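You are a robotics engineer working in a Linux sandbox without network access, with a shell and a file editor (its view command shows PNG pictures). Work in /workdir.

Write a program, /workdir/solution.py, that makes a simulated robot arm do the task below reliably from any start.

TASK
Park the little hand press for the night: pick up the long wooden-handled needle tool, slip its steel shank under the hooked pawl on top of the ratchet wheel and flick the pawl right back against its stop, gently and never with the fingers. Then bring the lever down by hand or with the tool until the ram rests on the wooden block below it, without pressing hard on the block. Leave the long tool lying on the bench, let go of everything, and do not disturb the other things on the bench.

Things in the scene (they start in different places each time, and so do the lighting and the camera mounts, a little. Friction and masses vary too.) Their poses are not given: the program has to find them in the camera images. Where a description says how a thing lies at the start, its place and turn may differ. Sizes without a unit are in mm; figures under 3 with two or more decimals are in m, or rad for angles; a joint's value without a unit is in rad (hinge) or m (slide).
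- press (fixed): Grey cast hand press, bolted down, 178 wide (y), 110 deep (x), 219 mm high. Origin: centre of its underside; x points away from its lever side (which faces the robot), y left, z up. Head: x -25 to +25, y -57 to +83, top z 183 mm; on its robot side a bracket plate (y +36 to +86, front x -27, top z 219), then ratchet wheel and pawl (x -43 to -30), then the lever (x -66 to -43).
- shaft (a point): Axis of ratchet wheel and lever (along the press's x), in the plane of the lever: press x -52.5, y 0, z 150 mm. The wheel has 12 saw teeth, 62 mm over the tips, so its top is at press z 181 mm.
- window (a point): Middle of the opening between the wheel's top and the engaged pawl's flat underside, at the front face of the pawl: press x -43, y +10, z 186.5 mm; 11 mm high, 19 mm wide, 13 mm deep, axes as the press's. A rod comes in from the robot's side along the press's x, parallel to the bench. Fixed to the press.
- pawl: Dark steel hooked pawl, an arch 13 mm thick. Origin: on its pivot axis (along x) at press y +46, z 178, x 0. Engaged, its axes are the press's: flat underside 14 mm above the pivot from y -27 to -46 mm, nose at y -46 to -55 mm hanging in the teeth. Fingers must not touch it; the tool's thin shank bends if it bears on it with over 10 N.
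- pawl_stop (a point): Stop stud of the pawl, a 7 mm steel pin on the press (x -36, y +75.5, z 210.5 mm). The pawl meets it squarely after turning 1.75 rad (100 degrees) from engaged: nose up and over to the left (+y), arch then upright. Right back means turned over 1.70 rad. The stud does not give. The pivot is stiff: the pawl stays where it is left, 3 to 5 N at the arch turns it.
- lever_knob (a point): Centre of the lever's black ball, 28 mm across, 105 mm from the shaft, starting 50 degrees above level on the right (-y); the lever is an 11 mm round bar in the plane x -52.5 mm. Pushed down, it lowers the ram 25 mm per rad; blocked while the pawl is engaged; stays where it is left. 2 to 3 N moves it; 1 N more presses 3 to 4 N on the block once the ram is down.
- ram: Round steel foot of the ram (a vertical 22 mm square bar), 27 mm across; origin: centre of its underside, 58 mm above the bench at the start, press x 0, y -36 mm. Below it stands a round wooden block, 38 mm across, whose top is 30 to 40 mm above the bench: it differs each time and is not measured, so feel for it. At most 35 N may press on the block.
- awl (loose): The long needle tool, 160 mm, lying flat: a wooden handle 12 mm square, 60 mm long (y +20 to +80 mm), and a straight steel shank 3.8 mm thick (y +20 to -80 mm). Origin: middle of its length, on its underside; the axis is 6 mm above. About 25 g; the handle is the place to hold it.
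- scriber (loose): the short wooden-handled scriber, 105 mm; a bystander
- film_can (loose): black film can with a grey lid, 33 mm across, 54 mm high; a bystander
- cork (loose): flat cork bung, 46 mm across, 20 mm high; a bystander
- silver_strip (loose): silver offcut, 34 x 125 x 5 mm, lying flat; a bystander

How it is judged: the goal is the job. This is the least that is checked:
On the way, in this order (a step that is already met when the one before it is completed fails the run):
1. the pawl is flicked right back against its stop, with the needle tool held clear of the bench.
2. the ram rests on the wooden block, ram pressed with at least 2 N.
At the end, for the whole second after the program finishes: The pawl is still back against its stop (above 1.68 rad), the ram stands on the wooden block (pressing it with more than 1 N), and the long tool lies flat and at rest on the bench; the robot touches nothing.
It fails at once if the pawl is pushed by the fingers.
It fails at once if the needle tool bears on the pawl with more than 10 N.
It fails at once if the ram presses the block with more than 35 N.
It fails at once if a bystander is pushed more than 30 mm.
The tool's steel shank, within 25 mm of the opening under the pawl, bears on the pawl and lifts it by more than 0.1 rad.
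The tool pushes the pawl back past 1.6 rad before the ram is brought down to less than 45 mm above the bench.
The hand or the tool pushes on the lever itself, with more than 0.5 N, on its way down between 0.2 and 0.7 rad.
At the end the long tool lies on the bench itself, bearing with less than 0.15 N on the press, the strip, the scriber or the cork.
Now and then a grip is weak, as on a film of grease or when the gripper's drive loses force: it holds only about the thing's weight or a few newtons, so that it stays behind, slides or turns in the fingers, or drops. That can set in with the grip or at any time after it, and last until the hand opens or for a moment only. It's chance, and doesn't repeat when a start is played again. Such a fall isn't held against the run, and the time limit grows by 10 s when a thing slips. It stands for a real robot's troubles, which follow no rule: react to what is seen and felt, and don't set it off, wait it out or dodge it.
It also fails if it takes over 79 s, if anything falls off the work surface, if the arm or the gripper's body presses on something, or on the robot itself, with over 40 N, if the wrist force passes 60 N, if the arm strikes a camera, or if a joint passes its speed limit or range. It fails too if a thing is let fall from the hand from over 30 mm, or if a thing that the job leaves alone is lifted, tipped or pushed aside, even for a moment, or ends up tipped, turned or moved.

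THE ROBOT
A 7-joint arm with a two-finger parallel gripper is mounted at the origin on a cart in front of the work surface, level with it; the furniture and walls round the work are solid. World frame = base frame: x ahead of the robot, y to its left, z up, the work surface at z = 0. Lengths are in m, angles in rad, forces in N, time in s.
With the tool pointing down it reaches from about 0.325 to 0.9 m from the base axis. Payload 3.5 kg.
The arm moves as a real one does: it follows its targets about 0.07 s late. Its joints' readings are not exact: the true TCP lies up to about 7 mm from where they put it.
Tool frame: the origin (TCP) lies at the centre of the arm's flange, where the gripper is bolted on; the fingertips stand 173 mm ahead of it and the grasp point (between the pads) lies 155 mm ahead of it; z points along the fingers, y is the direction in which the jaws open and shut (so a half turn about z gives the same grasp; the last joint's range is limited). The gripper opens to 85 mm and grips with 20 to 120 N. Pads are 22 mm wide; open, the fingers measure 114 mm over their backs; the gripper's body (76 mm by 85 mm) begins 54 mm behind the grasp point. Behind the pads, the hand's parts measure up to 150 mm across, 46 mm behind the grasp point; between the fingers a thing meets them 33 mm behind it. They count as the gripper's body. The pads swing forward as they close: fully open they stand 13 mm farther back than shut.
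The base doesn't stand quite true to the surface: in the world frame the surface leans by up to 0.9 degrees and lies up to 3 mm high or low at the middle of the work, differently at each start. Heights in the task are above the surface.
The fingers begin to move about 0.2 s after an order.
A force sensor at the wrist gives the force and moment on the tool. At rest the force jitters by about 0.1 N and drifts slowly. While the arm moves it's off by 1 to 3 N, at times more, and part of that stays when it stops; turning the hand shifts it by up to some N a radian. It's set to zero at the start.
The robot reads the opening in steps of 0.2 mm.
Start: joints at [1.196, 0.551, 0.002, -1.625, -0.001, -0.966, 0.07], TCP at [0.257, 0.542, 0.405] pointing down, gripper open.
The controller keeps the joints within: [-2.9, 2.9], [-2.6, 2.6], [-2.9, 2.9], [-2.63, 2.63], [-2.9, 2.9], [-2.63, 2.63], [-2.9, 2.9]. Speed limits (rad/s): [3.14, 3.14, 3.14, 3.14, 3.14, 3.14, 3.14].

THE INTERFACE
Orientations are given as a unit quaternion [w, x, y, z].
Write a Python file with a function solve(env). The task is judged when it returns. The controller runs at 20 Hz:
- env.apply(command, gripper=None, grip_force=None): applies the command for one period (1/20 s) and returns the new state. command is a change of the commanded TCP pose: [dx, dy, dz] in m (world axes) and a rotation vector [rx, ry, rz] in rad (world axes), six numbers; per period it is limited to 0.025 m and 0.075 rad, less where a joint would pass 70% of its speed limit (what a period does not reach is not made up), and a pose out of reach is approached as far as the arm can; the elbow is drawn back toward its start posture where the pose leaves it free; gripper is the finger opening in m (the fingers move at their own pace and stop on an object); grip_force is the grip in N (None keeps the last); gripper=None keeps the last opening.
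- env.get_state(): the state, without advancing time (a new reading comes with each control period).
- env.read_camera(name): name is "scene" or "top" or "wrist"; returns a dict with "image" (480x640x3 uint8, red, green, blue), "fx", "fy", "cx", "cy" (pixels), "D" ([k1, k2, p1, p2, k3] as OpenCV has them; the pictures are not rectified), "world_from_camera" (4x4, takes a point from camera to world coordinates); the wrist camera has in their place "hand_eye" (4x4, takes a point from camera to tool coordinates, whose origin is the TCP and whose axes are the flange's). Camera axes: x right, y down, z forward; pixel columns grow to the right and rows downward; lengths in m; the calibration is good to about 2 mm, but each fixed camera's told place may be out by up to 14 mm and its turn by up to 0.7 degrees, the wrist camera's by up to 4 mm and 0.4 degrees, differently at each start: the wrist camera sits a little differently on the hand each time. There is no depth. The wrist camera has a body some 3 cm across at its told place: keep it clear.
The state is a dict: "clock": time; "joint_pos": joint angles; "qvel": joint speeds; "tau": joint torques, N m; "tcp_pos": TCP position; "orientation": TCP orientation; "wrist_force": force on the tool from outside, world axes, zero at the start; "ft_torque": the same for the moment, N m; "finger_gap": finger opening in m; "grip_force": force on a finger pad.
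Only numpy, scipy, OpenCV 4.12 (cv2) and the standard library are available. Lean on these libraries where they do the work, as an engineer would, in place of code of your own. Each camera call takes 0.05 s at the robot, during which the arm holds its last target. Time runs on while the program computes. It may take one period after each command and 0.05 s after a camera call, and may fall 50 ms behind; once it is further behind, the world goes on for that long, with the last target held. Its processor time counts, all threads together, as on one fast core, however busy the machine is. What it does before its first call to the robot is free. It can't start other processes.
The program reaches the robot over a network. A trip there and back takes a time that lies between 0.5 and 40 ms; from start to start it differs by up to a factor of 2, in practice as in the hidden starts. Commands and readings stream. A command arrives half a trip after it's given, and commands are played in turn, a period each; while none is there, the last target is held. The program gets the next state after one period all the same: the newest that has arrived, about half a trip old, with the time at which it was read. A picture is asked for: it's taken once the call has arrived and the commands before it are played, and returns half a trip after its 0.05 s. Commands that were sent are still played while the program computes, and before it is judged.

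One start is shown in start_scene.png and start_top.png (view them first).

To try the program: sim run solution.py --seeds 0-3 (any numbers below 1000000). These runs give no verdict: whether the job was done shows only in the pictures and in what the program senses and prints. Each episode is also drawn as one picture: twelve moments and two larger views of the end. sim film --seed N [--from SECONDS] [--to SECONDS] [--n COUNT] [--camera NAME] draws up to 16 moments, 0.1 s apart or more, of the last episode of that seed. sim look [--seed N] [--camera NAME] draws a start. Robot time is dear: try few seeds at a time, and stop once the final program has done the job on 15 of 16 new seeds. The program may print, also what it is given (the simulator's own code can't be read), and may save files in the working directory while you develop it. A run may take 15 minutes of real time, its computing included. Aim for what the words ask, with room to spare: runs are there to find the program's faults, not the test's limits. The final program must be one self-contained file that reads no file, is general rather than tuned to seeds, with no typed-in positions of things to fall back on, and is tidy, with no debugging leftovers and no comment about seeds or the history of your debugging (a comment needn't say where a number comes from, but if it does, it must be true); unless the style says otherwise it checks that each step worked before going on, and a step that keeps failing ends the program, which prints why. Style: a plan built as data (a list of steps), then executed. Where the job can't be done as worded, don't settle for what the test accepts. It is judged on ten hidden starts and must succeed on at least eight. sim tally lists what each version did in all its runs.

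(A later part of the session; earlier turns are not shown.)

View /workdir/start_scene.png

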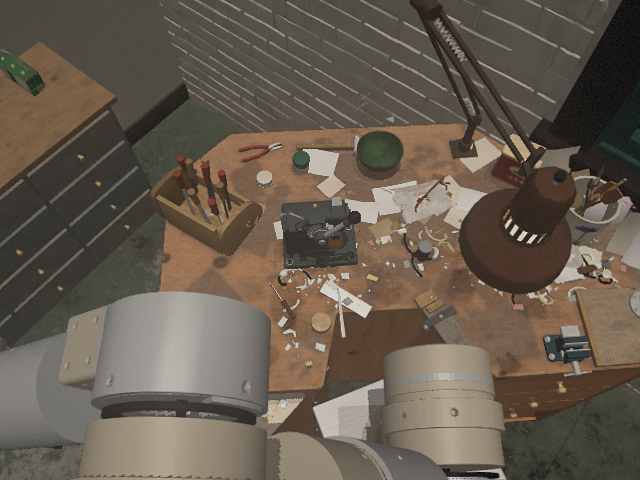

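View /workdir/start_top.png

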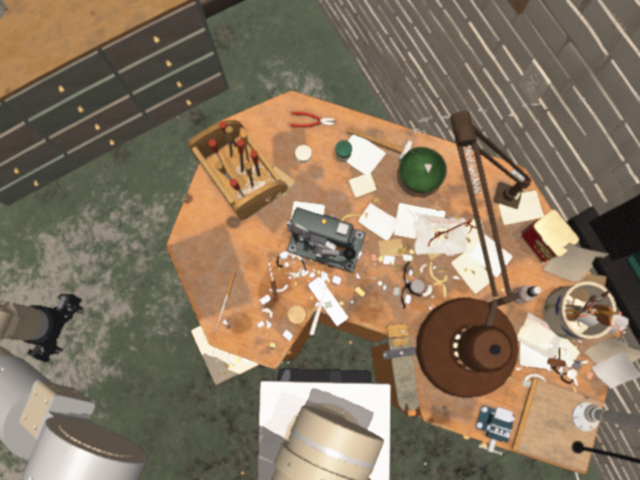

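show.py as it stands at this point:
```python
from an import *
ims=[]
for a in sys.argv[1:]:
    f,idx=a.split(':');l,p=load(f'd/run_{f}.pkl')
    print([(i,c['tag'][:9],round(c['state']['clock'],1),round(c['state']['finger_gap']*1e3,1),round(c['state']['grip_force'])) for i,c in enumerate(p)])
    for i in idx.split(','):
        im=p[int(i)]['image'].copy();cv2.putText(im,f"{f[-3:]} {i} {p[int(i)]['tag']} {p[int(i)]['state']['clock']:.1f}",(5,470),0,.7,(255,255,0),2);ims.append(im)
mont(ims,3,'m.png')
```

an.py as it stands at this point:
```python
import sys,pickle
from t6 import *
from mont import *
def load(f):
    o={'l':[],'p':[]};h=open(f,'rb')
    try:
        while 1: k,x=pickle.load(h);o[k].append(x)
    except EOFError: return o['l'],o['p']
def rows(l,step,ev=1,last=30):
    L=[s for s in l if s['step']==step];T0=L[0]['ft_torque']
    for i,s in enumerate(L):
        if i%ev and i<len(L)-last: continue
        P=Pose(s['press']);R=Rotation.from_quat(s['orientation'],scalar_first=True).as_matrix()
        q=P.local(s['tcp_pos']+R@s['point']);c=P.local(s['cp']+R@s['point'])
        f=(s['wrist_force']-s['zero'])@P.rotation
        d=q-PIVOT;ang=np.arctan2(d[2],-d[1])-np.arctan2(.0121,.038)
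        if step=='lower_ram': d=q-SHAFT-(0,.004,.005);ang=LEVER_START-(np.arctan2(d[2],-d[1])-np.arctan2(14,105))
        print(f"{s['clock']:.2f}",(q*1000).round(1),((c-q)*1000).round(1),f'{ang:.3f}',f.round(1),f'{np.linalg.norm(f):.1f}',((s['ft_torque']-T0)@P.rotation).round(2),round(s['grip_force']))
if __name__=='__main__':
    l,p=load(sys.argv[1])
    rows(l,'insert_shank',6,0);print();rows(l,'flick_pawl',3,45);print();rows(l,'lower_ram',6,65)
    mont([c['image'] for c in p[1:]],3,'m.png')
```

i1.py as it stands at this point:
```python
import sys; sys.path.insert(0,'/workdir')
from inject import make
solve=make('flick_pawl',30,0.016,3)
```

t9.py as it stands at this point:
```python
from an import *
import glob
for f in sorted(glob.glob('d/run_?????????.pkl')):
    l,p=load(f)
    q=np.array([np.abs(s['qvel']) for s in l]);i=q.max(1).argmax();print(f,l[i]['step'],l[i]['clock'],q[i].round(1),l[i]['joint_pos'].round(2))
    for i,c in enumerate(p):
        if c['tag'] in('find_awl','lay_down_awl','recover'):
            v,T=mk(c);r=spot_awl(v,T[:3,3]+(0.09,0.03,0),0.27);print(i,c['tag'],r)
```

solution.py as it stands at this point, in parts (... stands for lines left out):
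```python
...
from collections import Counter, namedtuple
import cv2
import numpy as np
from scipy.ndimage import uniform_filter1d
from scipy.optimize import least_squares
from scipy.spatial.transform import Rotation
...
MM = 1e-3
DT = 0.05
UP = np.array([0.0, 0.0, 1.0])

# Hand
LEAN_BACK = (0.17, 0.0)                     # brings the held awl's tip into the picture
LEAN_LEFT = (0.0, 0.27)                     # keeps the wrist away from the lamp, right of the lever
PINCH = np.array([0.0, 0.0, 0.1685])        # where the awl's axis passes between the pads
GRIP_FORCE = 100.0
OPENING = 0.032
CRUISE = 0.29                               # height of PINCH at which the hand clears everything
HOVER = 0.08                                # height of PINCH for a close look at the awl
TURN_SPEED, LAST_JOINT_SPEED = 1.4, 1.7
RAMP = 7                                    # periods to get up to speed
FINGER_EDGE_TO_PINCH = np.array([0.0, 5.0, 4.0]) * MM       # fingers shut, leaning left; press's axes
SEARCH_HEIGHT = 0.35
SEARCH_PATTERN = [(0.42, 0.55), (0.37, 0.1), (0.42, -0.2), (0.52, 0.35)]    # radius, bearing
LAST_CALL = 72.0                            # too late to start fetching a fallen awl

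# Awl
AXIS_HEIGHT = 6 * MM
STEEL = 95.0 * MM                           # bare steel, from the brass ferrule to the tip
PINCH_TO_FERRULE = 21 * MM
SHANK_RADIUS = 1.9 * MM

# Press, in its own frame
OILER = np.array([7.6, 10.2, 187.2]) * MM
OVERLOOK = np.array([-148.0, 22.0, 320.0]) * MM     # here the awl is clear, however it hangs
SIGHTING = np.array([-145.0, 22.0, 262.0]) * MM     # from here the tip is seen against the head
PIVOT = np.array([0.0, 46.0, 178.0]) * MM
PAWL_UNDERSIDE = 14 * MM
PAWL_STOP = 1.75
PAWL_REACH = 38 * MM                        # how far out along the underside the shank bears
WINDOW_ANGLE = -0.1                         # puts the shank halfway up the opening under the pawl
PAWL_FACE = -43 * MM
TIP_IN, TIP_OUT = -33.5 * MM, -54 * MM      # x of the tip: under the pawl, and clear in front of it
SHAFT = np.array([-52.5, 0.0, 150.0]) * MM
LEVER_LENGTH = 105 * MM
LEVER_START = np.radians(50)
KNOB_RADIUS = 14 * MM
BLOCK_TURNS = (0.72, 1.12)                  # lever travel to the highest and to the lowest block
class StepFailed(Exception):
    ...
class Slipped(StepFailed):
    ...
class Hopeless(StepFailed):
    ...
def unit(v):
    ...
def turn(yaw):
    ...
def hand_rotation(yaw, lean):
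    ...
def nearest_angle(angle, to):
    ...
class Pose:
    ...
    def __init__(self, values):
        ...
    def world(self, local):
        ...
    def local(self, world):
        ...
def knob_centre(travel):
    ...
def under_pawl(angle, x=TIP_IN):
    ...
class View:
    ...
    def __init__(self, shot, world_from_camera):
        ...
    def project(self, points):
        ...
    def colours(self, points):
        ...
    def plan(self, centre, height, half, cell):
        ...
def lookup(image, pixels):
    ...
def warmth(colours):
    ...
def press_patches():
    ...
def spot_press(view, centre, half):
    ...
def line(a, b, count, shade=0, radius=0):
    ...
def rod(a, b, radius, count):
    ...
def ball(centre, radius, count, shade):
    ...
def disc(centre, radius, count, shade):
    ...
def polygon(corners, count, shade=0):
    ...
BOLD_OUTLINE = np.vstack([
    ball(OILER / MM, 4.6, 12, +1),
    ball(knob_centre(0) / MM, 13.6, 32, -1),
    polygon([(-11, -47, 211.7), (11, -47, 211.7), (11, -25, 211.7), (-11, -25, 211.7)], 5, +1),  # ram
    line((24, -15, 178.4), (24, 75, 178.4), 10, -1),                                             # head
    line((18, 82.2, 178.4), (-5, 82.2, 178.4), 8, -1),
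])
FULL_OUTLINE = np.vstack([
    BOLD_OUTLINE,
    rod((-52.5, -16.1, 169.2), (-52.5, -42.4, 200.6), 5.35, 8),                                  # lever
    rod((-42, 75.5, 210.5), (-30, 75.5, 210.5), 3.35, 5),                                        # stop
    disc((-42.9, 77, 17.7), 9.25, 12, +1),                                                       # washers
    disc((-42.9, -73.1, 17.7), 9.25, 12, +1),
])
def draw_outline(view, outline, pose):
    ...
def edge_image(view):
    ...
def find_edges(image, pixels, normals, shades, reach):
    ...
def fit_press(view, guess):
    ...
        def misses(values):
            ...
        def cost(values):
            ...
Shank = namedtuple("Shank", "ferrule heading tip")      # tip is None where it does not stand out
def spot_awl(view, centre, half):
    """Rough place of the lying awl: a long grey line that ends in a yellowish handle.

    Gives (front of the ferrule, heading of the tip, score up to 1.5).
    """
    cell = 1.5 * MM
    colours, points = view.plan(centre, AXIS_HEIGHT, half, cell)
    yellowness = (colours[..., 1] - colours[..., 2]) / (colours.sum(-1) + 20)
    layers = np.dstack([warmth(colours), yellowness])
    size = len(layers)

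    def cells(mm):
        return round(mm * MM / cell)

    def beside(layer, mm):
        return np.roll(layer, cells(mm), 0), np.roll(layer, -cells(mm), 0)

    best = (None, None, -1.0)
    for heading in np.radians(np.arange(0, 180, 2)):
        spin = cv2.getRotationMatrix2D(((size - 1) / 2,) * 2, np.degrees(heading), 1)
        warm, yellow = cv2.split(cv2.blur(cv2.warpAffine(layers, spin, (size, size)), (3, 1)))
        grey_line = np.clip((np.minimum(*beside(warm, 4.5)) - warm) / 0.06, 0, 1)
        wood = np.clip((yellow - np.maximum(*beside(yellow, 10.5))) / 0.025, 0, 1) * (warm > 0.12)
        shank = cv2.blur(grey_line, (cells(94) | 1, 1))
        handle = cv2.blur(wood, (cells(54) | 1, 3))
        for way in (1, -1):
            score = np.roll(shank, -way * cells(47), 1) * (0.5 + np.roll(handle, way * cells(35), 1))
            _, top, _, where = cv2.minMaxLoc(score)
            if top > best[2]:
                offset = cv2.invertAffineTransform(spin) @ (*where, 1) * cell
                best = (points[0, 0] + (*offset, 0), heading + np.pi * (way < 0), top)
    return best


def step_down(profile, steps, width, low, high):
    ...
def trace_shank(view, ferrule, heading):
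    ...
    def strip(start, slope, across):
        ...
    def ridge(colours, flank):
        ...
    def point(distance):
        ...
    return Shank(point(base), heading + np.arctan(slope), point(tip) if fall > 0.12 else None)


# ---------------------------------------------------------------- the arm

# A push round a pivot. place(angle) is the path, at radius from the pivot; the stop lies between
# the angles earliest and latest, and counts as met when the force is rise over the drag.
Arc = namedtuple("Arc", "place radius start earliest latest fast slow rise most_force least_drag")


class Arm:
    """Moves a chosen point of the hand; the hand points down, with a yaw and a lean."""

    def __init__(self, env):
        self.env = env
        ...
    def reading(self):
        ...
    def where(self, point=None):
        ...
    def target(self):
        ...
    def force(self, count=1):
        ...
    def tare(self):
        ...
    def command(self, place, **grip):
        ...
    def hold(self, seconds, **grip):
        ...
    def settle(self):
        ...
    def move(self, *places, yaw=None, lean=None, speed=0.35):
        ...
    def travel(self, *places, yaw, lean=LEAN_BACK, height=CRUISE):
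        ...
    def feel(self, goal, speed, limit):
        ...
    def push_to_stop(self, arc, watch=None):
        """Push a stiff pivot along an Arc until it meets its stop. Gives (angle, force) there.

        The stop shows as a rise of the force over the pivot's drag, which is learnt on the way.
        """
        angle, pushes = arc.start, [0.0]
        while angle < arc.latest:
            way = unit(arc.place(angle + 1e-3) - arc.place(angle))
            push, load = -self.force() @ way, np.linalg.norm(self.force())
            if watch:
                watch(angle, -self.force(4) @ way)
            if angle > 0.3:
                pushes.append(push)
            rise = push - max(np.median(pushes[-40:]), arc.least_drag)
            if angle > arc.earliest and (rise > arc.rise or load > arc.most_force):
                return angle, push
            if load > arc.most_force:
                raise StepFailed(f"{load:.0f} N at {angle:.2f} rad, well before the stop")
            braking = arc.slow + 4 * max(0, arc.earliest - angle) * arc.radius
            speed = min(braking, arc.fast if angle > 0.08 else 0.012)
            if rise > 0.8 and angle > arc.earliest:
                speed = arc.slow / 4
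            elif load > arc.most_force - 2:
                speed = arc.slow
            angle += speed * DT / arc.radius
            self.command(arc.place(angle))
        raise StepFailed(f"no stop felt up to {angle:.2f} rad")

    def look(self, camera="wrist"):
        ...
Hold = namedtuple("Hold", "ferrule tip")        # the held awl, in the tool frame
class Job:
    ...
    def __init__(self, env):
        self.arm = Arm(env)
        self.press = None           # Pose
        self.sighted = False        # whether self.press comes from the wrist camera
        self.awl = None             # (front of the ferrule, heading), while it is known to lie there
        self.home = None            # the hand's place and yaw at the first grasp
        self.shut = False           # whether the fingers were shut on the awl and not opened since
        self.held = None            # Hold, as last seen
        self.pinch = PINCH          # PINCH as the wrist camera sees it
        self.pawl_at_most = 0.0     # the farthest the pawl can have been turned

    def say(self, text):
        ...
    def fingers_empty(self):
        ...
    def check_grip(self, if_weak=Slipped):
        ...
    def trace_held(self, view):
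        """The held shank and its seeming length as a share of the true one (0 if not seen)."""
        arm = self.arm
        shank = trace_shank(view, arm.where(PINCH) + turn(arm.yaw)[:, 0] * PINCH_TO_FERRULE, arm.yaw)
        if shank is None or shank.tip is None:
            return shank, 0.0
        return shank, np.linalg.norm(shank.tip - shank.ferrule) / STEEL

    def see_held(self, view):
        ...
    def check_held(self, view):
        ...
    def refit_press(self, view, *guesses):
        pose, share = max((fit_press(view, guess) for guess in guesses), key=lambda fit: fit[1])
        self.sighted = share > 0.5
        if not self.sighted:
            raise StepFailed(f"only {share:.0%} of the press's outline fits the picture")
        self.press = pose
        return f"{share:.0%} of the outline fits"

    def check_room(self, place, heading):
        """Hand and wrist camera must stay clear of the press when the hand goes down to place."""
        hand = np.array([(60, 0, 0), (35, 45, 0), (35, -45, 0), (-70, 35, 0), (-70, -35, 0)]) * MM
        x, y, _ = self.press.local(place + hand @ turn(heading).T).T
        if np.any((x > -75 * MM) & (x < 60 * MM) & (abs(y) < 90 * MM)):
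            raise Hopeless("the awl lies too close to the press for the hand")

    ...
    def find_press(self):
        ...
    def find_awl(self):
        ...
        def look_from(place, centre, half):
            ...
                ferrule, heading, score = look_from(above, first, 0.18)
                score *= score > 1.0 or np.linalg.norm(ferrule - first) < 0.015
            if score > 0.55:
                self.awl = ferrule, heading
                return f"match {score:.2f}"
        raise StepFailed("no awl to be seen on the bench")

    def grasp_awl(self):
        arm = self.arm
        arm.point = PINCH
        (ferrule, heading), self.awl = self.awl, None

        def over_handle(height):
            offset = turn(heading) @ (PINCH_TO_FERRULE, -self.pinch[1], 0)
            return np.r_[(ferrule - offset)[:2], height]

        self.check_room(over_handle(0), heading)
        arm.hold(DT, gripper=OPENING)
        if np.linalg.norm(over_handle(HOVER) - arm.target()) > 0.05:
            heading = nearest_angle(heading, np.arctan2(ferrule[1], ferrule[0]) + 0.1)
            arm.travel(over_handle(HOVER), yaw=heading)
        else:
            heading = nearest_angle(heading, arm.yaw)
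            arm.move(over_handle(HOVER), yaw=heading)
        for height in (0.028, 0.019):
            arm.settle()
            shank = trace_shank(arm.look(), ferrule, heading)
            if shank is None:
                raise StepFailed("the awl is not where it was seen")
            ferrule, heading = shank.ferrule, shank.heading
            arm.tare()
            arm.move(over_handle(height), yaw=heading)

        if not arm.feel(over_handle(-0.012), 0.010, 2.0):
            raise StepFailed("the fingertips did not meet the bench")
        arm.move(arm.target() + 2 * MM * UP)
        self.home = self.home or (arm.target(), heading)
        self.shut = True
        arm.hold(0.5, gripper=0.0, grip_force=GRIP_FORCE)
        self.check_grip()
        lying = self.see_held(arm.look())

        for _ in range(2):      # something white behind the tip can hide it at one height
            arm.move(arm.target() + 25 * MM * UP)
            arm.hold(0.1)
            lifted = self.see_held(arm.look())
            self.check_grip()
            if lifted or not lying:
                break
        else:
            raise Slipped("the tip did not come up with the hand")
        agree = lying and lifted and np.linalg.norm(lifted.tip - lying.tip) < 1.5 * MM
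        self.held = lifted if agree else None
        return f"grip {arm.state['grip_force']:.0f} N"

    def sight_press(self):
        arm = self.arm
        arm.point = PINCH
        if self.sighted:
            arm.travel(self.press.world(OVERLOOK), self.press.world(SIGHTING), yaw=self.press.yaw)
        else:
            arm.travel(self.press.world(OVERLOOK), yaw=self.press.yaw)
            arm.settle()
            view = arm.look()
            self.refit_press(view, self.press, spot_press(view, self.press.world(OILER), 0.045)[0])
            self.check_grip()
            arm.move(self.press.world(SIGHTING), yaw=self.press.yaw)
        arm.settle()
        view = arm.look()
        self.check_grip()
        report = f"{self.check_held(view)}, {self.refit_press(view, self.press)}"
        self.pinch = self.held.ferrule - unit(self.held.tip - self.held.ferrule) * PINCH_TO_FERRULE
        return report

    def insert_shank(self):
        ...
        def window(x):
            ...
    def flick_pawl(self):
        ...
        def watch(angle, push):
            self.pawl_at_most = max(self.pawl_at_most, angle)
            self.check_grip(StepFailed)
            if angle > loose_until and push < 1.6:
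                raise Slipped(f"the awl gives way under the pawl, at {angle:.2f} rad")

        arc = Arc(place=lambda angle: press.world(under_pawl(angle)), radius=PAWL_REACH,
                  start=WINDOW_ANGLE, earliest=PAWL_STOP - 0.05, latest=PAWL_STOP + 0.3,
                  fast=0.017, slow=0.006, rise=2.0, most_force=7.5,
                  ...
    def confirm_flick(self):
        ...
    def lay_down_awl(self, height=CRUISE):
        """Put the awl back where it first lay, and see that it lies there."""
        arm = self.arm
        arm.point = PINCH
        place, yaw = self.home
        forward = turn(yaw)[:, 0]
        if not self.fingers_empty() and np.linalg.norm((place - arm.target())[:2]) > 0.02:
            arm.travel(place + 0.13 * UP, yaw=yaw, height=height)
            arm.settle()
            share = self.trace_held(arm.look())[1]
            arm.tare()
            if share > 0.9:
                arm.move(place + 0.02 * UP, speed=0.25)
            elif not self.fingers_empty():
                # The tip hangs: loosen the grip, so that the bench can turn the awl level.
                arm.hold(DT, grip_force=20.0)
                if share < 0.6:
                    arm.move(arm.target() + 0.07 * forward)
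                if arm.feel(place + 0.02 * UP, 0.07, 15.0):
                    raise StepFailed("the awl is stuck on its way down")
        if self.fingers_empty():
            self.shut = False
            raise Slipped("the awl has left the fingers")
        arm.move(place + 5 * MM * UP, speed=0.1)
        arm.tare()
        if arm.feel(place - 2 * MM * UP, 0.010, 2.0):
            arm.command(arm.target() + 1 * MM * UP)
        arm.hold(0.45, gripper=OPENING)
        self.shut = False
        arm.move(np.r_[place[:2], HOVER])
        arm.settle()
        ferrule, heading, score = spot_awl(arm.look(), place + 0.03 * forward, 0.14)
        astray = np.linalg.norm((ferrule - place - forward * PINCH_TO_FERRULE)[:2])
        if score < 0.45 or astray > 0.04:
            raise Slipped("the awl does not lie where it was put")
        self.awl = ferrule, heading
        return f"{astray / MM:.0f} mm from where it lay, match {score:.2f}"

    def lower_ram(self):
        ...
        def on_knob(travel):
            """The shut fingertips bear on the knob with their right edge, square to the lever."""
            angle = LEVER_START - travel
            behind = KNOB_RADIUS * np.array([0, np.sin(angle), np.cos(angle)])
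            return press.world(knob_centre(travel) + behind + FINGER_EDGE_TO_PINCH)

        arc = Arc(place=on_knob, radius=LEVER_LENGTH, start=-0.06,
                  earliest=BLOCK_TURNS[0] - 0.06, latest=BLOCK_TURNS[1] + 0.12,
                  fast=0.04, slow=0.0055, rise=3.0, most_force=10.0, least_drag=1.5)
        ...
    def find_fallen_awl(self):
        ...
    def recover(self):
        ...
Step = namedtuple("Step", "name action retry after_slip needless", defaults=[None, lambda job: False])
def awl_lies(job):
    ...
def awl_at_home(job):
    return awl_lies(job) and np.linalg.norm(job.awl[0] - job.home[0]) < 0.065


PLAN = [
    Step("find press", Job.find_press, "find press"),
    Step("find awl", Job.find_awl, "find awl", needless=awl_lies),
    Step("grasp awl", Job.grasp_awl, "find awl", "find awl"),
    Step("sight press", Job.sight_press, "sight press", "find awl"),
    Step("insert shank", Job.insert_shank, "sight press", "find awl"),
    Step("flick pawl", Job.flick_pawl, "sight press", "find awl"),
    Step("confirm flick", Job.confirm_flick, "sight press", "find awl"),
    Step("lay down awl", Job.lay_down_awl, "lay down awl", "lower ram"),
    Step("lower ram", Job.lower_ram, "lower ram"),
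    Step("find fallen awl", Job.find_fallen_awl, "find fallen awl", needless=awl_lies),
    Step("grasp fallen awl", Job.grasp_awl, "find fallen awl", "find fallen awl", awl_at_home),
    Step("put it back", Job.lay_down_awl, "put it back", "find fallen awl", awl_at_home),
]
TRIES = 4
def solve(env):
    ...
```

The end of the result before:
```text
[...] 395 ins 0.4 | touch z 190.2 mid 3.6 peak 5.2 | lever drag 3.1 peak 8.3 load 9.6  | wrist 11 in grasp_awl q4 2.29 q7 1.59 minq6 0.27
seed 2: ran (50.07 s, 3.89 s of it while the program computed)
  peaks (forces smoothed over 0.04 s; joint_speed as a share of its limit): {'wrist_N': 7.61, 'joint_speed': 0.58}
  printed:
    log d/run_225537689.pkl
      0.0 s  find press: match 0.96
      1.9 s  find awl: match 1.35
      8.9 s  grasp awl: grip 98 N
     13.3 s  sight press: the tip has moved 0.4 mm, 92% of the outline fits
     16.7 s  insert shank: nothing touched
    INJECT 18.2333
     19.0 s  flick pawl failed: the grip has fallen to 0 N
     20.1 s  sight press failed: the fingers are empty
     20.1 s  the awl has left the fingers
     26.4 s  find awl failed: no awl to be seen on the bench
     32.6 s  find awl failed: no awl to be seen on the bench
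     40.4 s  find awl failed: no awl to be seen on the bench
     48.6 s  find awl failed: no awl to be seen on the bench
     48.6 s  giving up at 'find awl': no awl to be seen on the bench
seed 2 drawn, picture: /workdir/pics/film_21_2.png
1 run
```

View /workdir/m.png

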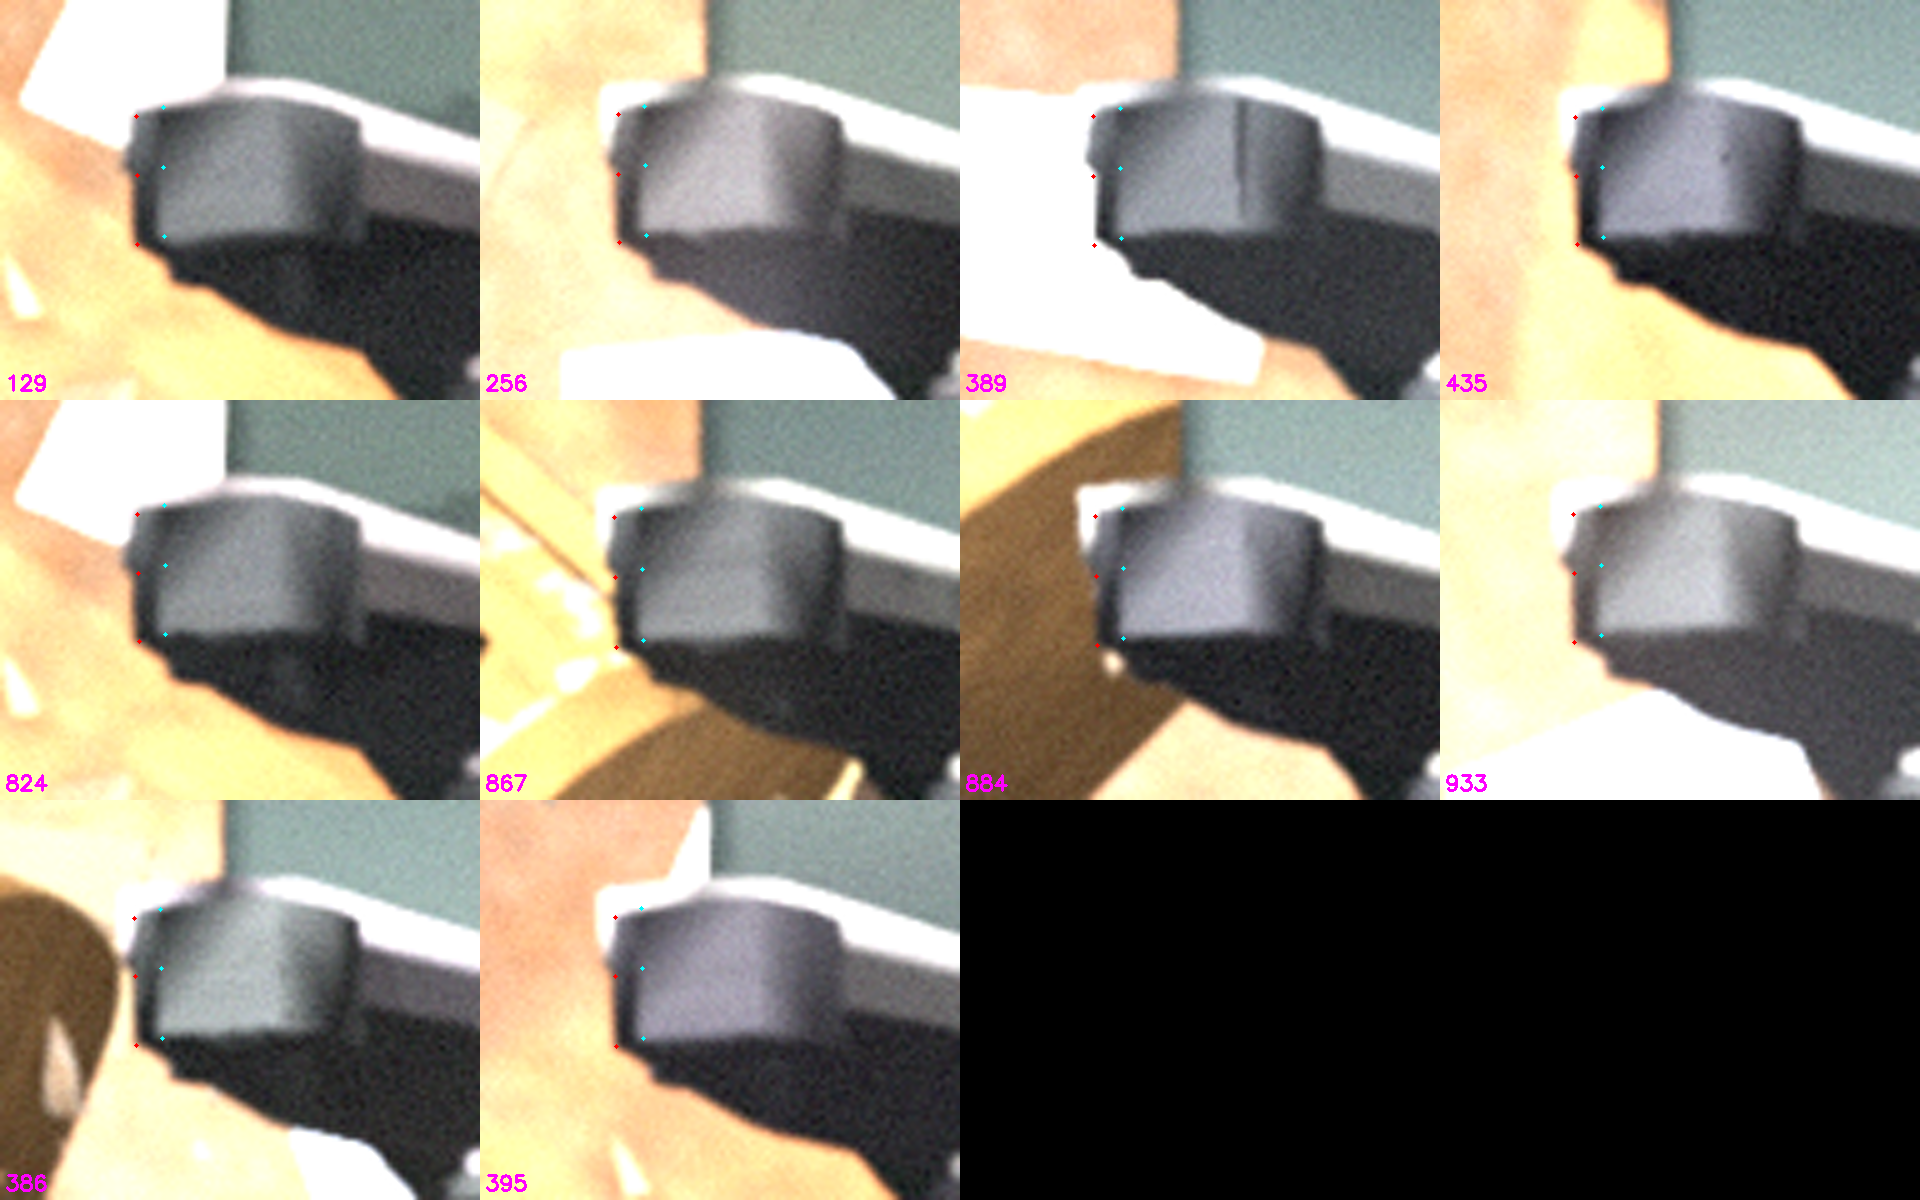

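```bash
cd /workdir; python3 show.py 225537689:8,9,10,11,12,13; python3 -c "
from an import *
l,p=load('d/run_225454884.pkl');rows(l,'lower_ram',12,30)"
```

View /workdir/m.png

```text
[(0, 'find_pres', 0.1, 85.4, 0), (1, 'find_awl', 1.9, 85.0, 0), (2, 'grasp_awl', 5.1, 32.1, 0), (3, 'grasp_awl', 5.9, 32.1, 0), (4, 'grasp_awl', 8.3, 8.6, 99), (5, 'grasp_awl', 8.9, 8.6, 98), (6, 'sight_pre', 12.4, 8.6, 98), (7, 'sight_pre', 13.3, 8.6, 98), (8, 'sight_pre', 20.1, 0.0, 0), (9, 'find_awl', 21.2, 85.0, 0), (10, 'find_awl', 22.4, 85.0, 0), (11, 'find_awl', 23.7, 85.0, 0), (12, 'find_awl', 25.2, 85.0, 0), (13, 'find_awl', 26.4, 85.0, 0), (14, 'find_awl', 27.3, 85.0, 0), (15, 'find_awl', 28.5, 85.0, 0), (16, 'find_awl', 30.1, 85.0, 0), (17, 'find_awl', 31.3, 85.0, 0), (18, 'find_awl', 32.6, 85.0, 0), (19, 'find_awl', 33.5, 85.0, 0), (20, 'find_awl', 35.0, 85.0, 0), (21, 'find_awl', 36.2, 85.0, 0), (22, 'find_awl', 37.6, 85.0, 0), (23, 'find_awl', 39.1, 85.0, 0), (24, 'find_awl', 40.4, 85.0, 0), (25, 'find_awl', 41.3, 85.0, 0), (26, 'find_awl', 42.5, 85.0, 0), (27, 'find_awl', 44.0, 85.0, 0), (28, 'find_awl', 45.2, 85.0, 0), (29, 'find_awl', 46.8, 85.0, 0), (30, 'find_awl', 48.6, 85.0, 0)]
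26.09 [-264.4  209.4   77.7] [-0.8 -0.4  0.1] 3.787 [0.  0.2 0.6] 0.6 [0. 0. 0.] 0
26.69 [-264.9  209.1  211.9] [ 0.7  1.4 23.4] -1.866 [-0.2  0.3  1.2] 1.2 [-0.01  0.01 -0.  ] 0
27.29 [-181.1  107.1  289.2] [ 19.3 -13.9  -1.3] -1.221 [ 0.6  0.3 -0.1] 0.7 [ 0.08 -0.04 -0.  ] 0
27.89 [-60.6 -39.4 272.3] [ 6.9 -3.7 -7.2] -0.211 [ 0.6 -0.7  0. ] 0.9 [ 0.17 -0.16  0.01] 0
28.49 [-51.3 -45.6 252.8] [-0.5  0.  -1.8] -0.096 [0.4 0.1 0.4] 0.5 [ 0.22 -0.15  0.01] 0
29.09 [-52.5 -50.7 243.5] [-0.3  0.   0.8] -0.012 [0.1 0.  0. ] 0.1 [ 0.22 -0.12  0.01] 0
29.69 [-52.5 -56.5 239.6] [-0.3 -0.2  0.6] 0.055 [-0.9  2.7  1.4] 3.1 [ 0.67  0.05 -0.06] 1
30.29 [-52.4 -68.6 230.3] [-0.3 -1.2 -1.1] 0.201 [-1.   2.9  1.4] 3.4 [ 0.81  0.05 -0.05] 1
30.89 [-52.6 -84.2 211.6] [-0.3 -0.8 -1.3] 0.434 [-1.   2.9  1.5] 3.4 [ 0.72  0.1  -0.06] 1
31.49 [-52.6 -94.5 191.5] [-0.3  0.2  0.2] 0.650 [-1.6  3.3  1.7] 4.0 [ 0.79  0.18 -0.09] 1
32.09 [-52.5 -96.1 187.1] [-0.3  0.5  0.6] 0.695 [-2.   3.2  2.2] 4.4 [ 0.75  0.26 -0.11] 1
32.69 [-52.5 -97.2 183.9] [-0.3  0.6  0.7] 0.727 [-2.1  3.2  2. ] 4.4 [ 0.77  0.28 -0.12] 2
33.29 [-52.5 -98.1 180.7] [-0.3  0.6  0.7] 0.758 [-1.9  3.3  2.2] 4.4 [ 0.78  0.29 -0.12] 2
33.89 [-52.5 -98.9 177.5] [-0.3  0.6  0.7] 0.790 [-2.2  3.2  2.2] 4.5 [ 0.79  0.29 -0.12] 2
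34.49 [-52.5 -99.6 174.3] [-0.3  0.6  0.6] 0.821 [-2.2  3.6  2.2] 4.7 [ 0.82  0.29 -0.11] 2
35.09 [ -52.5 -100.2  171. ] [-0.3  0.6  0.7] 0.853 [-2.1  3.5  2.3] 4.7 [ 0.84  0.29 -0.11] 2
35.69 [ -52.5 -100.7  167.7] [-0.3  0.6  0.7] 0.885 [-2.1  3.8  2.5] 5.0 [ 0.9   0.28 -0.11] 2
36.29 [ -52.5 -101.1  164.4] [-0.3  0.6  0.7] 0.916 [-2.   4.3  2.8] 5.5 [ 0.97  0.3  -0.12] 2
36.89 [ -52.5 -101.3  161. ] [-0.3  0.5  0.7] 0.948 [-2.4  4.4  2.8] 5.7 [ 0.99  0.33 -0.12] 2
37.49 [ -52.5 -101.4  157.7] [-0.3  0.4  0.7] 0.980 [-2.4  4.5  2.9] 5.8 [ 0.97  0.36 -0.12] 2
38.09 [ -52.5 -101.4  154.3] [-0.4  0.3  0.8] 1.012 [-2.7  4.4  3.2] 6.0 [ 0.94  0.4  -0.14] 2
38.69 [ -52.5 -101.3  150.9] [-0.4  0.2  0.9] 1.045 [-2.7  4.4  3.4] 6.2 [ 0.98  0.45 -0.15] 2
39.29 [ -52.4 -101.1  147.4] [-0.5  0.2  1. ] 1.077 [-3.   5.   3.6] 6.9 [ 1.08  0.49 -0.16] 2
39.49 [ -52.4 -101.1  146.2] [-0.5  0.2  1. ] 1.088 [-3.1  5.6  3.5] 7.3 [ 1.17  0.52 -0.17] 3
39.54 [ -52.4 -101.   146. ] [-0.5  0.2  1.1] 1.091 [-3.2  5.7  3.7] 7.5 [ 1.2   0.52 -0.17] 3
39.59 [ -52.4 -101.   145.7] [-0.5  0.2  1.1] 1.094 [-3.2  5.9  3.6] 7.6 [ 1.23  0.53 -0.17] 3
39.64 [ -52.4 -101.   145.4] [-0.5  0.2  1.1] 1.097 [-3.3  6.   4. ] 7.9 [ 1.26  0.54 -0.18] 3
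39.69 [ -52.4 -101.   145.1] [-0.5  0.2  1.1] 1.099 [-3.4  5.7  3.9] 7.7 [ 1.24  0.54 -0.17] 3
39.74 [ -52.4 -100.9  144.8] [-0.5  0.2  1.1] 1.102 [-3.3  5.9  4.1] 7.9 [ 1.25  0.54 -0.17] 3
39.79 [ -52.4 -100.9  144.5] [-0.5  0.2  1.1] 1.105 [-3.3  5.7  3.9] 7.7 [ 1.25  0.54 -0.17] 3
39.84 [ -52.4 -100.9  144.3] [-0.5  0.2  1.1] 1.107 [-3.3  5.9  3.9] 7.8 [ 1.25  0.54 -0.17] 3
39.89 [ -52.4 -100.8  144. ] [-0.5  0.2  1.1] 1.110 [-3.4  5.9  4.1] 8.0 [ 1.26  0.54 -0.17] 3
39.94 [ -52.4 -100.8  143.7] [-0.5  0.2  1.1] 1.112 [-3.4  6.   4. ] 8.0 [ 1.27  0.54 -0.17] 3
39.99 [ -52.4 -100.8  143.4] [-0.5  0.2  1.1] 1.115 [-3.4  6.   4.1] 8.0 [ 1.28  0.54 -0.17] 3
40.04 [ -52.4 -100.7  143.2] [-0.5  0.2  1.1] 1.118 [-3.4  6.   4.2] 8.1 [ 1.28  0.55 -0.18] 3
40.09 [ -52.4 -100.7  142.9] [-0.5  0.2  1.1] 1.120 [-3.4  6.2  4.2] 8.2 [ 1.28  0.55 -0.17] 3
40.14 [ -52.4 -100.7  142.6] [-0.5  0.2  1.1] 1.123 [-3.5  6.4  4.4] 8.5 [ 1.29  0.56 -0.17] 3
40.19 [ -52.4 -100.6  142.4] [-0.6  0.2  1. ] 1.125 [-3.9  7.1  6.7] 10.5 [ 1.28  0.66 -0.2 ] 4
40.24 [ -52.4 -100.6  142.3] [-0.6  0.1  1.5] 1.126 [-4.   7.3  8.1] 11.6 [ 1.29  0.71 -0.21] 5
40.29 [ -52.4 -100.6  142.3] [-0.6  0.1  1.9] 1.126 [-4.2  7.2  8.2] 11.6 [ 1.26  0.7  -0.21] 5
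40.34 [ -52.4 -100.6  142.4] [-0.5  0.1  2.2] 1.125 [-3.8  6.8  7.3] 10.7 [ 1.26  0.67 -0.21] 4
40.39 [ -52.4 -100.6  142.5] [-0.5  0.1  2.6] 1.125 [-3.4  6.5  6.3] 9.7 [ 1.25  0.57 -0.18] 4
40.44 [ -52.5 -100.7  142.7] [-0.5  0.2  2.8] 1.123 [-2.7  5.7  3.4] 7.2 [ 1.23  0.41 -0.13] 3
40.49 [ -52.2 -101.1  143. ] [-0.6  0.5  2.4] 1.119 [-0.4  1.7  1. ] 2.0 [ 0.55 -0.01 -0.02] 1
40.54 [ -52.3 -102.   143.4] [-0.6  1.3  4.6] 1.114 [ 0.4 -0.3 -0.3] 0.6 [ 0.23 -0.18  0.01] 0
40.59 [ -53.3 -102.5  144.3] [-0.   1.7  8.7] 1.106 [-0.1 -0.4 -1.7] 1.7 [ 0.23 -0.12  0.  ] 0
40.64 [ -54.  -102.6  147.4] [ 0.3  1.7 10.6] 1.076 [-0.9 -0.5 -1.5] 1.8 [ 0.24 -0.1  -0.01] 0
40.69 [ -53.5 -102.4  153.2] [0.1 1.6 9.8] 1.022 [-0.5 -0.6 -0.6] 1.0 [ 0.22 -0.11 -0.  ] 0
40.74 [ -52.4 -102.1  159.6] [-0.4  1.4  8.3] 0.962 [ 0.  -0.2  0.3] 0.3 [ 0.22 -0.14  0.  ] 0
40.79 [ -51.9 -101.9  165.6] [-0.6  1.3  7.4] 0.906 [ 0.  -0.1  0.1] 0.1 [ 0.22 -0.13  0.01] 0
40.84 [ -51.9 -101.7  171. ] [-0.5  1.2  6.9] 0.855 [ 0.2 -0.3 -0.5] 0.7 [ 0.21 -0.13 -0.  ] 0
40.89 [ -52.  -101.5  176. ] [-0.4  1.   4.4] 0.809 [-0.1 -0.2 -0.5] 0.6 [ 0.22 -0.1  -0.  ] 0
40.94 [ -51.5 -101.3  180.2] [-0.5  1.   0.2] 0.771 [ 0.2 -0.3  0.6] 0.6 [ 0.2  -0.11 -0.  ] 0
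```

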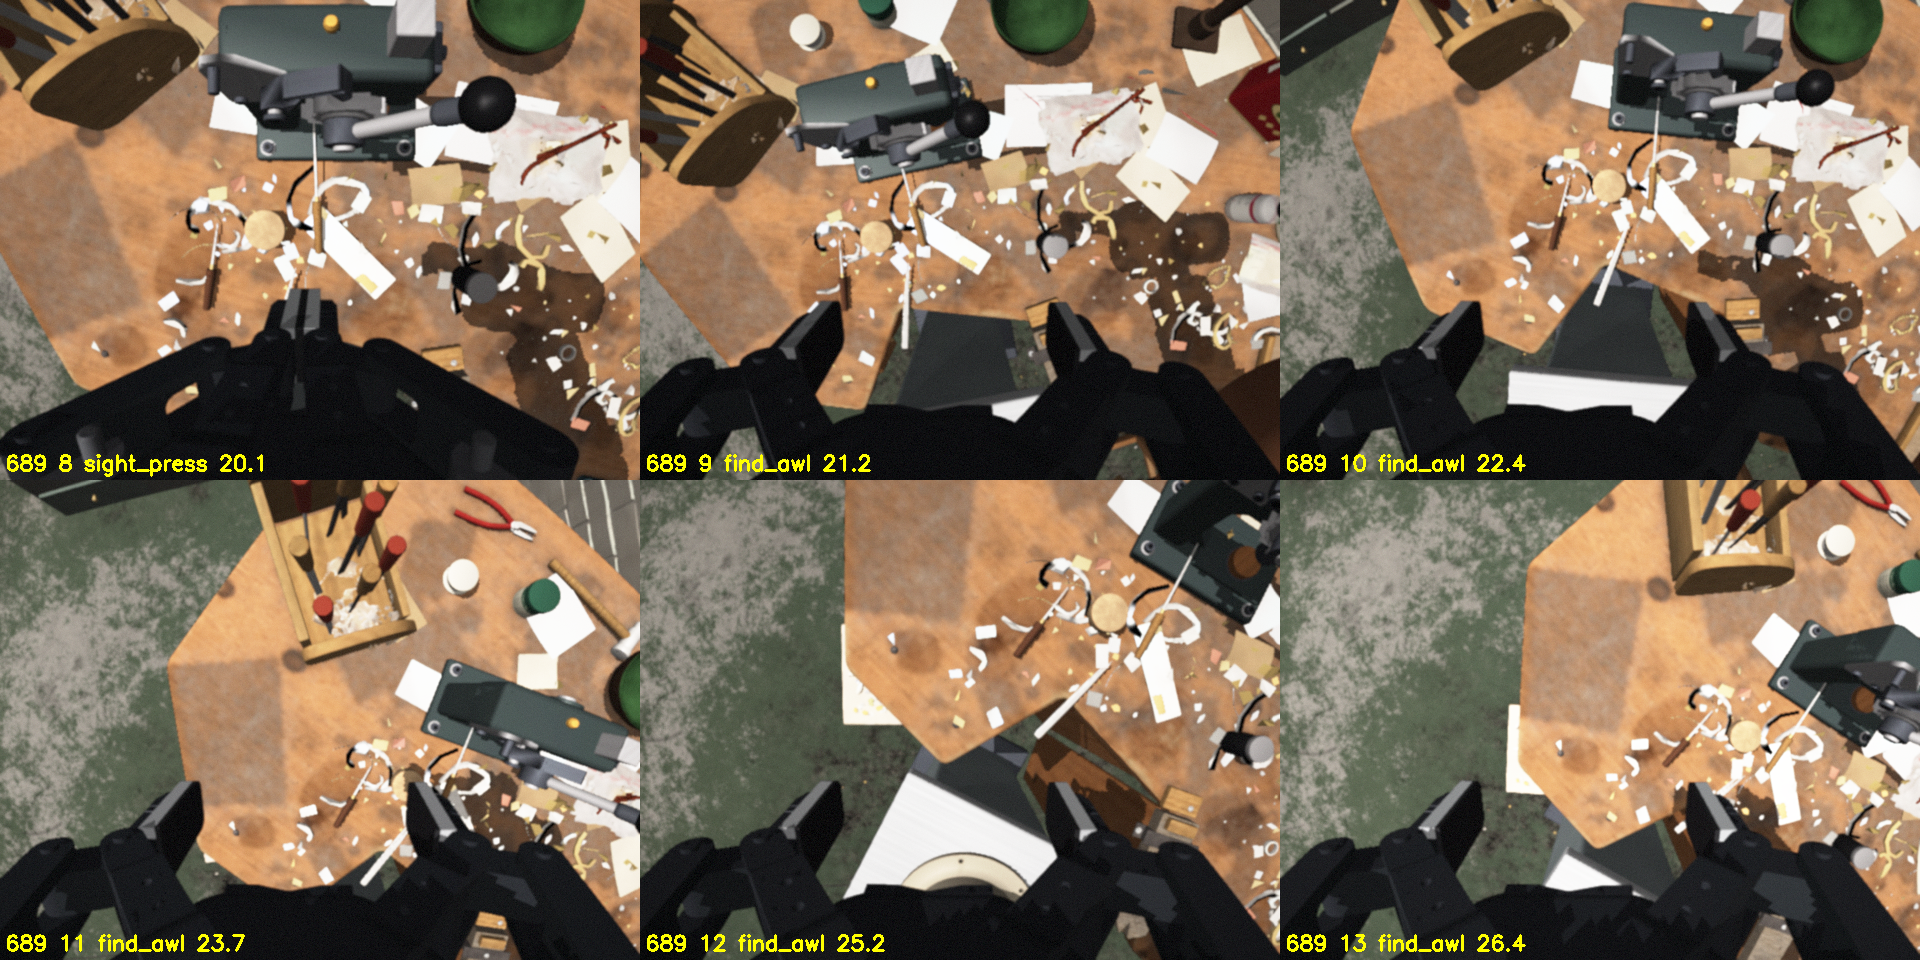

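```bash
cd /workdir; python3 - <<'E'
s=open('solution.py').read()
def R(a,b):
    global s
    assert s.count(a)==1,(s.count(a),a)
    s=s.replace(a,b)
def B(a,b,new):
    global s
    i=s.index(a);j=s.index(b,i) if b else len(s)
    s=s[:i]+new+s[j:]
R("np.dstack([warmth(colours), yellowness])","np.dstack([warmth(colours), yellowness, np.log(colours[..., 2] + 10)])")
R("warm, yellow = cv2.split","warm, yellow, light = cv2.split")
R('''        grey_line = np.clip((np.minimum(*beside(warm, 4.5)) - warm) / 0.06, 0, 1)
''','''        greyer = (np.minimum(*beside(warm, 4.5)) - warm) / 0.06
        lighter = (light - np.maximum(*beside(light, 4.5)) - 0.1) / 0.3 * (warm < 0.08)
        grey_line = np.clip(np.maximum(greyer, lighter), 0, 1)
''')
R("PINCH_TO_FERRULE = 21 * MM\n","GRIP_PLACES = (21 * MM, 33 * MM, 45 * MM)   # behind the ferrule's front; the first is for working\n")
R("OPENING = 0.032\n","OPENING, NARROW_OPENING = 0.032, 0.024\n")
# lever admittance
R('''the drag.
Arc = namedtuple("Arc", "place radius start earliest latest fast slow rise most_force least_drag")''','''the drag.
# The hand may yield sideways by up to give, which keeps friction out of the force.
Arc = namedtuple("Arc", "place radius start earliest latest fast slow rise most_force least_drag give")''')
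R("angle, pushes = arc.start, [0.0]","angle, pushes, aside = arc.start, [0.0], np.zeros(3)")
R('''            self.command(arc.place(angle))
''','''            aside = np.clip(aside + 0.03 * MM * (self.force() + push * way), -arc.give, arc.give)
            aside -= way * (aside @ way) * (angle < arc.earliest)
            self.command(arc.place(angle) + aside)
''')
R("most_force=7.5,","most_force=7.5, give=0.0,")
R("slow=0.0055, rise=3.0, most_force=10.0, least_drag=1.5)","slow=0.0045, rise=3.0, most_force=10.0, give=2.5 * MM, least_drag=1.5)")
R("            aside -= way * (aside @ way) * (angle < arc.earliest)\n","")
R('''        self.held = None            # Hold''','''        self.grip_place = GRIP_PLACES[0]
        self.blocked_grasps = 0
        self.held = None            # Hold''')
R("turn(arm.yaw)[:, 0] * PINCH_TO_FERRULE, arm.yaw)","turn(arm.yaw)[:, 0] * self.grip_place, arm.yaw)")
B("    def check_room","    # Steps",'''    def has_room(self, place, heading):
        """Whether the hand, and its camera in front, clear the press with PINCH down at place."""
        hand = np.array([(60, 0, 0), (30, 45, 0), (30, -45, 0), (-70, 35, 0), (-70, -35, 0)]) * MM
        x, y, _ = self.press.local(place + hand @ turn(heading).T).T
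        return not np.any((x > PRESS_FRONT) & (x < PRESS_BACK) & (abs(y) < PRESS_SIDE))

''')
R("PIVOT = np","PRESS_FRONT, PRESS_BACK, PRESS_SIDE = -74 * MM, 60 * MM, 90 * MM\nPIVOT = np")
B("    def grasp_awl","    def sight_press",'''    def reach_awl(self):
        """Bring the open fingers down beside the handle, until they feel the bench."""
        arm = self.arm
        arm.point = PINCH
        fallen = self.home is not None and not awl_at_home(self)
        (ferrule, heading), self.awl = self.awl, None

        def over_handle(height, behind):
            return np.r_[(ferrule - turn(heading) @ (behind, -self.pinch[1], 0))[:2], height]

        def choose_grip():
            if not fallen:
                return GRIP_PLACES[0]
            roomy = [g for g in GRIP_PLACES if self.has_room(over_handle(0, g), heading)]
            if not roomy:
                raise Hopeless("the awl lies too close to the press for the hand")
            return roomy[self.blocked_grasps % len(roomy)]

        hover = over_handle(HOVER, choose_grip() + 0.01 * fallen)
        arm.hold(DT, gripper=NARROW_OPENING if fallen else OPENING)
        if np.linalg.norm(hover - arm.target()) > 0.05:
            heading = nearest_angle(heading, np.arctan2(ferrule[1], ferrule[0]) + 0.1)
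            arm.travel(hover, yaw=heading)
        else:
            heading = nearest_angle(heading, arm.yaw)
            arm.move(hover, yaw=heading)
        for height in (0.04, 0.034) if fallen else (0.028, 0.019):
            arm.settle()
            shank = trace_shank(arm.look(), ferrule, heading)
            if shank is None:
                raise StepFailed("the awl is not where it was seen")
            ferrule, heading = shank.ferrule, shank.heading
            self.grip_place = choose_grip()
            arm.tare()
            arm.move(over_handle(height, self.grip_place), yaw=heading)

        touched = arm.feel(over_handle(-0.012, self.grip_place), 0.010, 2.0)
        arm.move(arm.target() + 2 * MM * UP)
        if not touched:
            raise StepFailed("the fingertips did not meet the bench")
        if fallen and self.press.local(arm.target())[2] > 18 * MM:
            self.blocked_grasps += 1
            raise StepFailed("something is in the way of the fingers")
        self.home = self.home or (arm.target(), heading)
        return f"bench felt {self.grip_place / MM:.0f} mm behind the ferrule"

    def lift_awl(self):
        arm = self.arm
        fallen = np.linalg.norm(arm.target() - self.home[0]) > 0.05
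        self.shut = True
        arm.hold(0.5, gripper=0.0, grip_force=GRIP_FORCE)
        self.check_grip()
        lying = self.see_held(arm.look())
        arm.move(arm.target() + 25 * MM * UP)

        tip = self.press.local(arm.target() + turn(arm.yaw)[:, 0] * (self.grip_place + STEEL))
        if fallen and PRESS_FRONT - 0.01 < tip[0] < PRESS_BACK and abs(tip[1]) < PRESS_SIDE:
            arm.move(arm.target() + self.press.rotation[:, 0] * (PRESS_FRONT - 0.012 - tip[0]), speed=0.12)
        arm.hold(0.1)
        lifted = self.see_held(arm.look())
        if lying and not lifted:    # something white behind the tip can hide it at one height
            arm.move(arm.target() + 25 * MM * UP)
            arm.hold(0.1)
            lifted = self.see_held(arm.look())
        self.check_grip()
        if lying and not lifted:
            raise Slipped("the tip did not come up with the hand")
        agree = lying and lifted and np.linalg.norm(lifted.tip - lying.tip) < 1.5 * MM
        self.held = lifted if agree else None
        if fallen and (not agree or self.grip_place != GRIP_PLACES[0]):
            raise Slipped("this hold is good for carrying only")
        return f"grip {arm.state['grip_force']:.0f} N"

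''')
R("self.held.ferrule) * PINCH_TO_FERRULE","self.held.ferrule) * self.grip_place")
R('''        forward = turn(yaw)[:, 0]
        if not''','''        forward = turn(yaw)[:, 0]
        place = place - forward * (self.grip_place - GRIP_PLACES[0])
        if not''')
R("forward * PINCH_TO_FERRULE","forward * self.grip_place")
R('''    Step("grasp awl", Job.grasp_awl, "find awl", "find awl"),
''','''    Step("reach awl", Job.reach_awl, "find awl"),
    Step("lift awl", Job.lift_awl, "find awl", "find awl"),
''')
R('''    Step("grasp fallen awl", Job.grasp_awl, "find fallen awl", "find fallen awl", awl_at_home),
''','''    Step("reach fallen awl", Job.reach_awl, "find fallen awl", needless=awl_at_home),
    Step("lift fallen awl", Job.lift_awl, "find fallen awl", "find fallen awl", awl_at_home),
''')
assert 'PINCH_TO_FERRULE' not in s
open('solution.py','w').write(s)
E
cat > t9.py <<'E'
from an import *
import glob,time
for f in sorted(glob.glob('d/run_?????????.pkl')):
    l,p=load(f)
    for i,c in enumerate(p[:15]):
        if c['tag'] in('find_awl',):
            v,T=mk(c);pl=T[:3,3]+T[:3,:3]@PINCH;t=time.time();r=spot_awl(v,pl*(1+.09/np.hypot(*pl[:2])),0.27);print(f[-7:-4],i,r[0],round(r[1],2),round(r[2],2),round(time.time()-t,2))
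E
python3 t9.py; sim run i1.py --seeds 2
```

```text
129 1 [0.3529 0.2904 0.006 ] 3.25 0.6 0.33
129 2 [0.3475 0.2925 0.006 ] 3.32 0.66 0.29
129 3 [0.5626 0.157  0.006 ] 0.03 0.58 0.28
129 5 [0.3531 0.2906 0.006 ] 3.25 0.8 0.26
129 6 [0.3477 0.2922 0.006 ] 3.32 0.63 0.28
129 7 [0.5639 0.1569 0.006 ] 0.03 0.57 0.27
256 1 [0.4722 0.1037 0.006 ] 2.09 1.23 0.3
389 1 [0.4971 0.1819 0.006 ] 5.27 1.48 0.26
435 1 [0.4321 0.2781 0.006 ] 0.52 1.5 0.31
824 1 [0.3505 0.292  0.006 ] 3.28 1.5 0.28
867 1 [0.4254 0.1715 0.006 ] 1.88 1.22 0.27
181 1 [0.3475 0.2523 0.006 ] 0.03 1.49 0.33
317 1 [0.3723 0.2187 0.006 ] 3.56 1.5 0.29
884 1 [0.3475 0.2523 0.006 ] 0.03 1.49 0.3
933 1 [0.3723 0.2187 0.006 ] 3.56 1.5 0.29
386 1 [0.4374 0.1884 0.006 ] 4.4 1.49 0.31
395 1 [0.4595 0.2099 0.006 ] 5.41 1.5 0.3
689 1 [0.5262 0.3138 0.006 ] 3.04 1.36 0.26
689 9 [ 0.3718 -0.0002  0.006 ] 2.86 0.68 0.26
689 10 [ 0.4735 -0.0294  0.006 ] 0.03 1.32 0.23
689 11 [ 0.4799 -0.0334  0.006 ] 0.0 0.71 0.21
689 12 [ 0.4798 -0.0302  0.006 ] 0.0 1.37 0.21
689 13 [0.6588 0.2366 0.006 ] 0.1 0.44 0.22
689 14 [0.6569 0.236  0.006 ] 0.1 0.47 0.22
seed 2: ran (94.67 s, 1.43 s of it while the program computed)
  peaks (forces smoothed over 0.04 s; joint_speed as a share of its limit): {'wrist_N': 14.68, 'joint_speed': 0.7}
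  printed:
    log d/run_225684958.pkl
      0.0 s  find press: match 0.96
      1.9 s  find awl: match 1.35
      7.9 s  reach awl: bench felt 21 mm behind the ferrule
      9.0 s  lift awl: grip 98 N
     13.4 s  sight press: the tip has moved 2.7 mm, 92% of the outline fits
     16.9 s  insert shank: nothing touched
    INJECT 18.35
     19.1 s  flick pawl failed: the grip has fallen to 0 N
     20.3 s  sight press failed: the fingers are empty
     20.3 s  the awl has left the fingers
     22.6 s  find awl: match 1.04
     28.8 s  reach awl: bench felt 33 mm behind the ferrule
     30.8 s  lift awl failed: the fingers are empty
     30.8 s  the awl has left the fingers
     35.6 s  find awl: match 1.10
     42.0 s  reach awl: bench felt 33 mm behind the ferrule
     44.6 s  lift awl failed: the tip did not come up with the hand
     51.7 s  laid the awl down: 1 mm from where it lay, match 1.40
     55.1 s  reach awl: bench felt 21 mm behind the ferrule
     56.2 s  lift awl: grip 99 N
     59.9 s  sight press: the tip has moved 1.1 mm, 90% of the outline fits
     63.4 s  insert shank: nothing touched
     69.8 s  flick pawl: stop felt at 1.84 rad with 5.1 N
     70.7 s  confirm flick: the tip has moved 0.7 mm
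     77.2 s  lay down awl: 1 mm from where it lay, match 1.41
     93.4 s  lower ram: block felt after 1.02 rad with 7.1 N on the knob
     93.4 s  the press is parked
seed 2 drawn, picture: /workdir/pics/film_22_2.png
1 run
```

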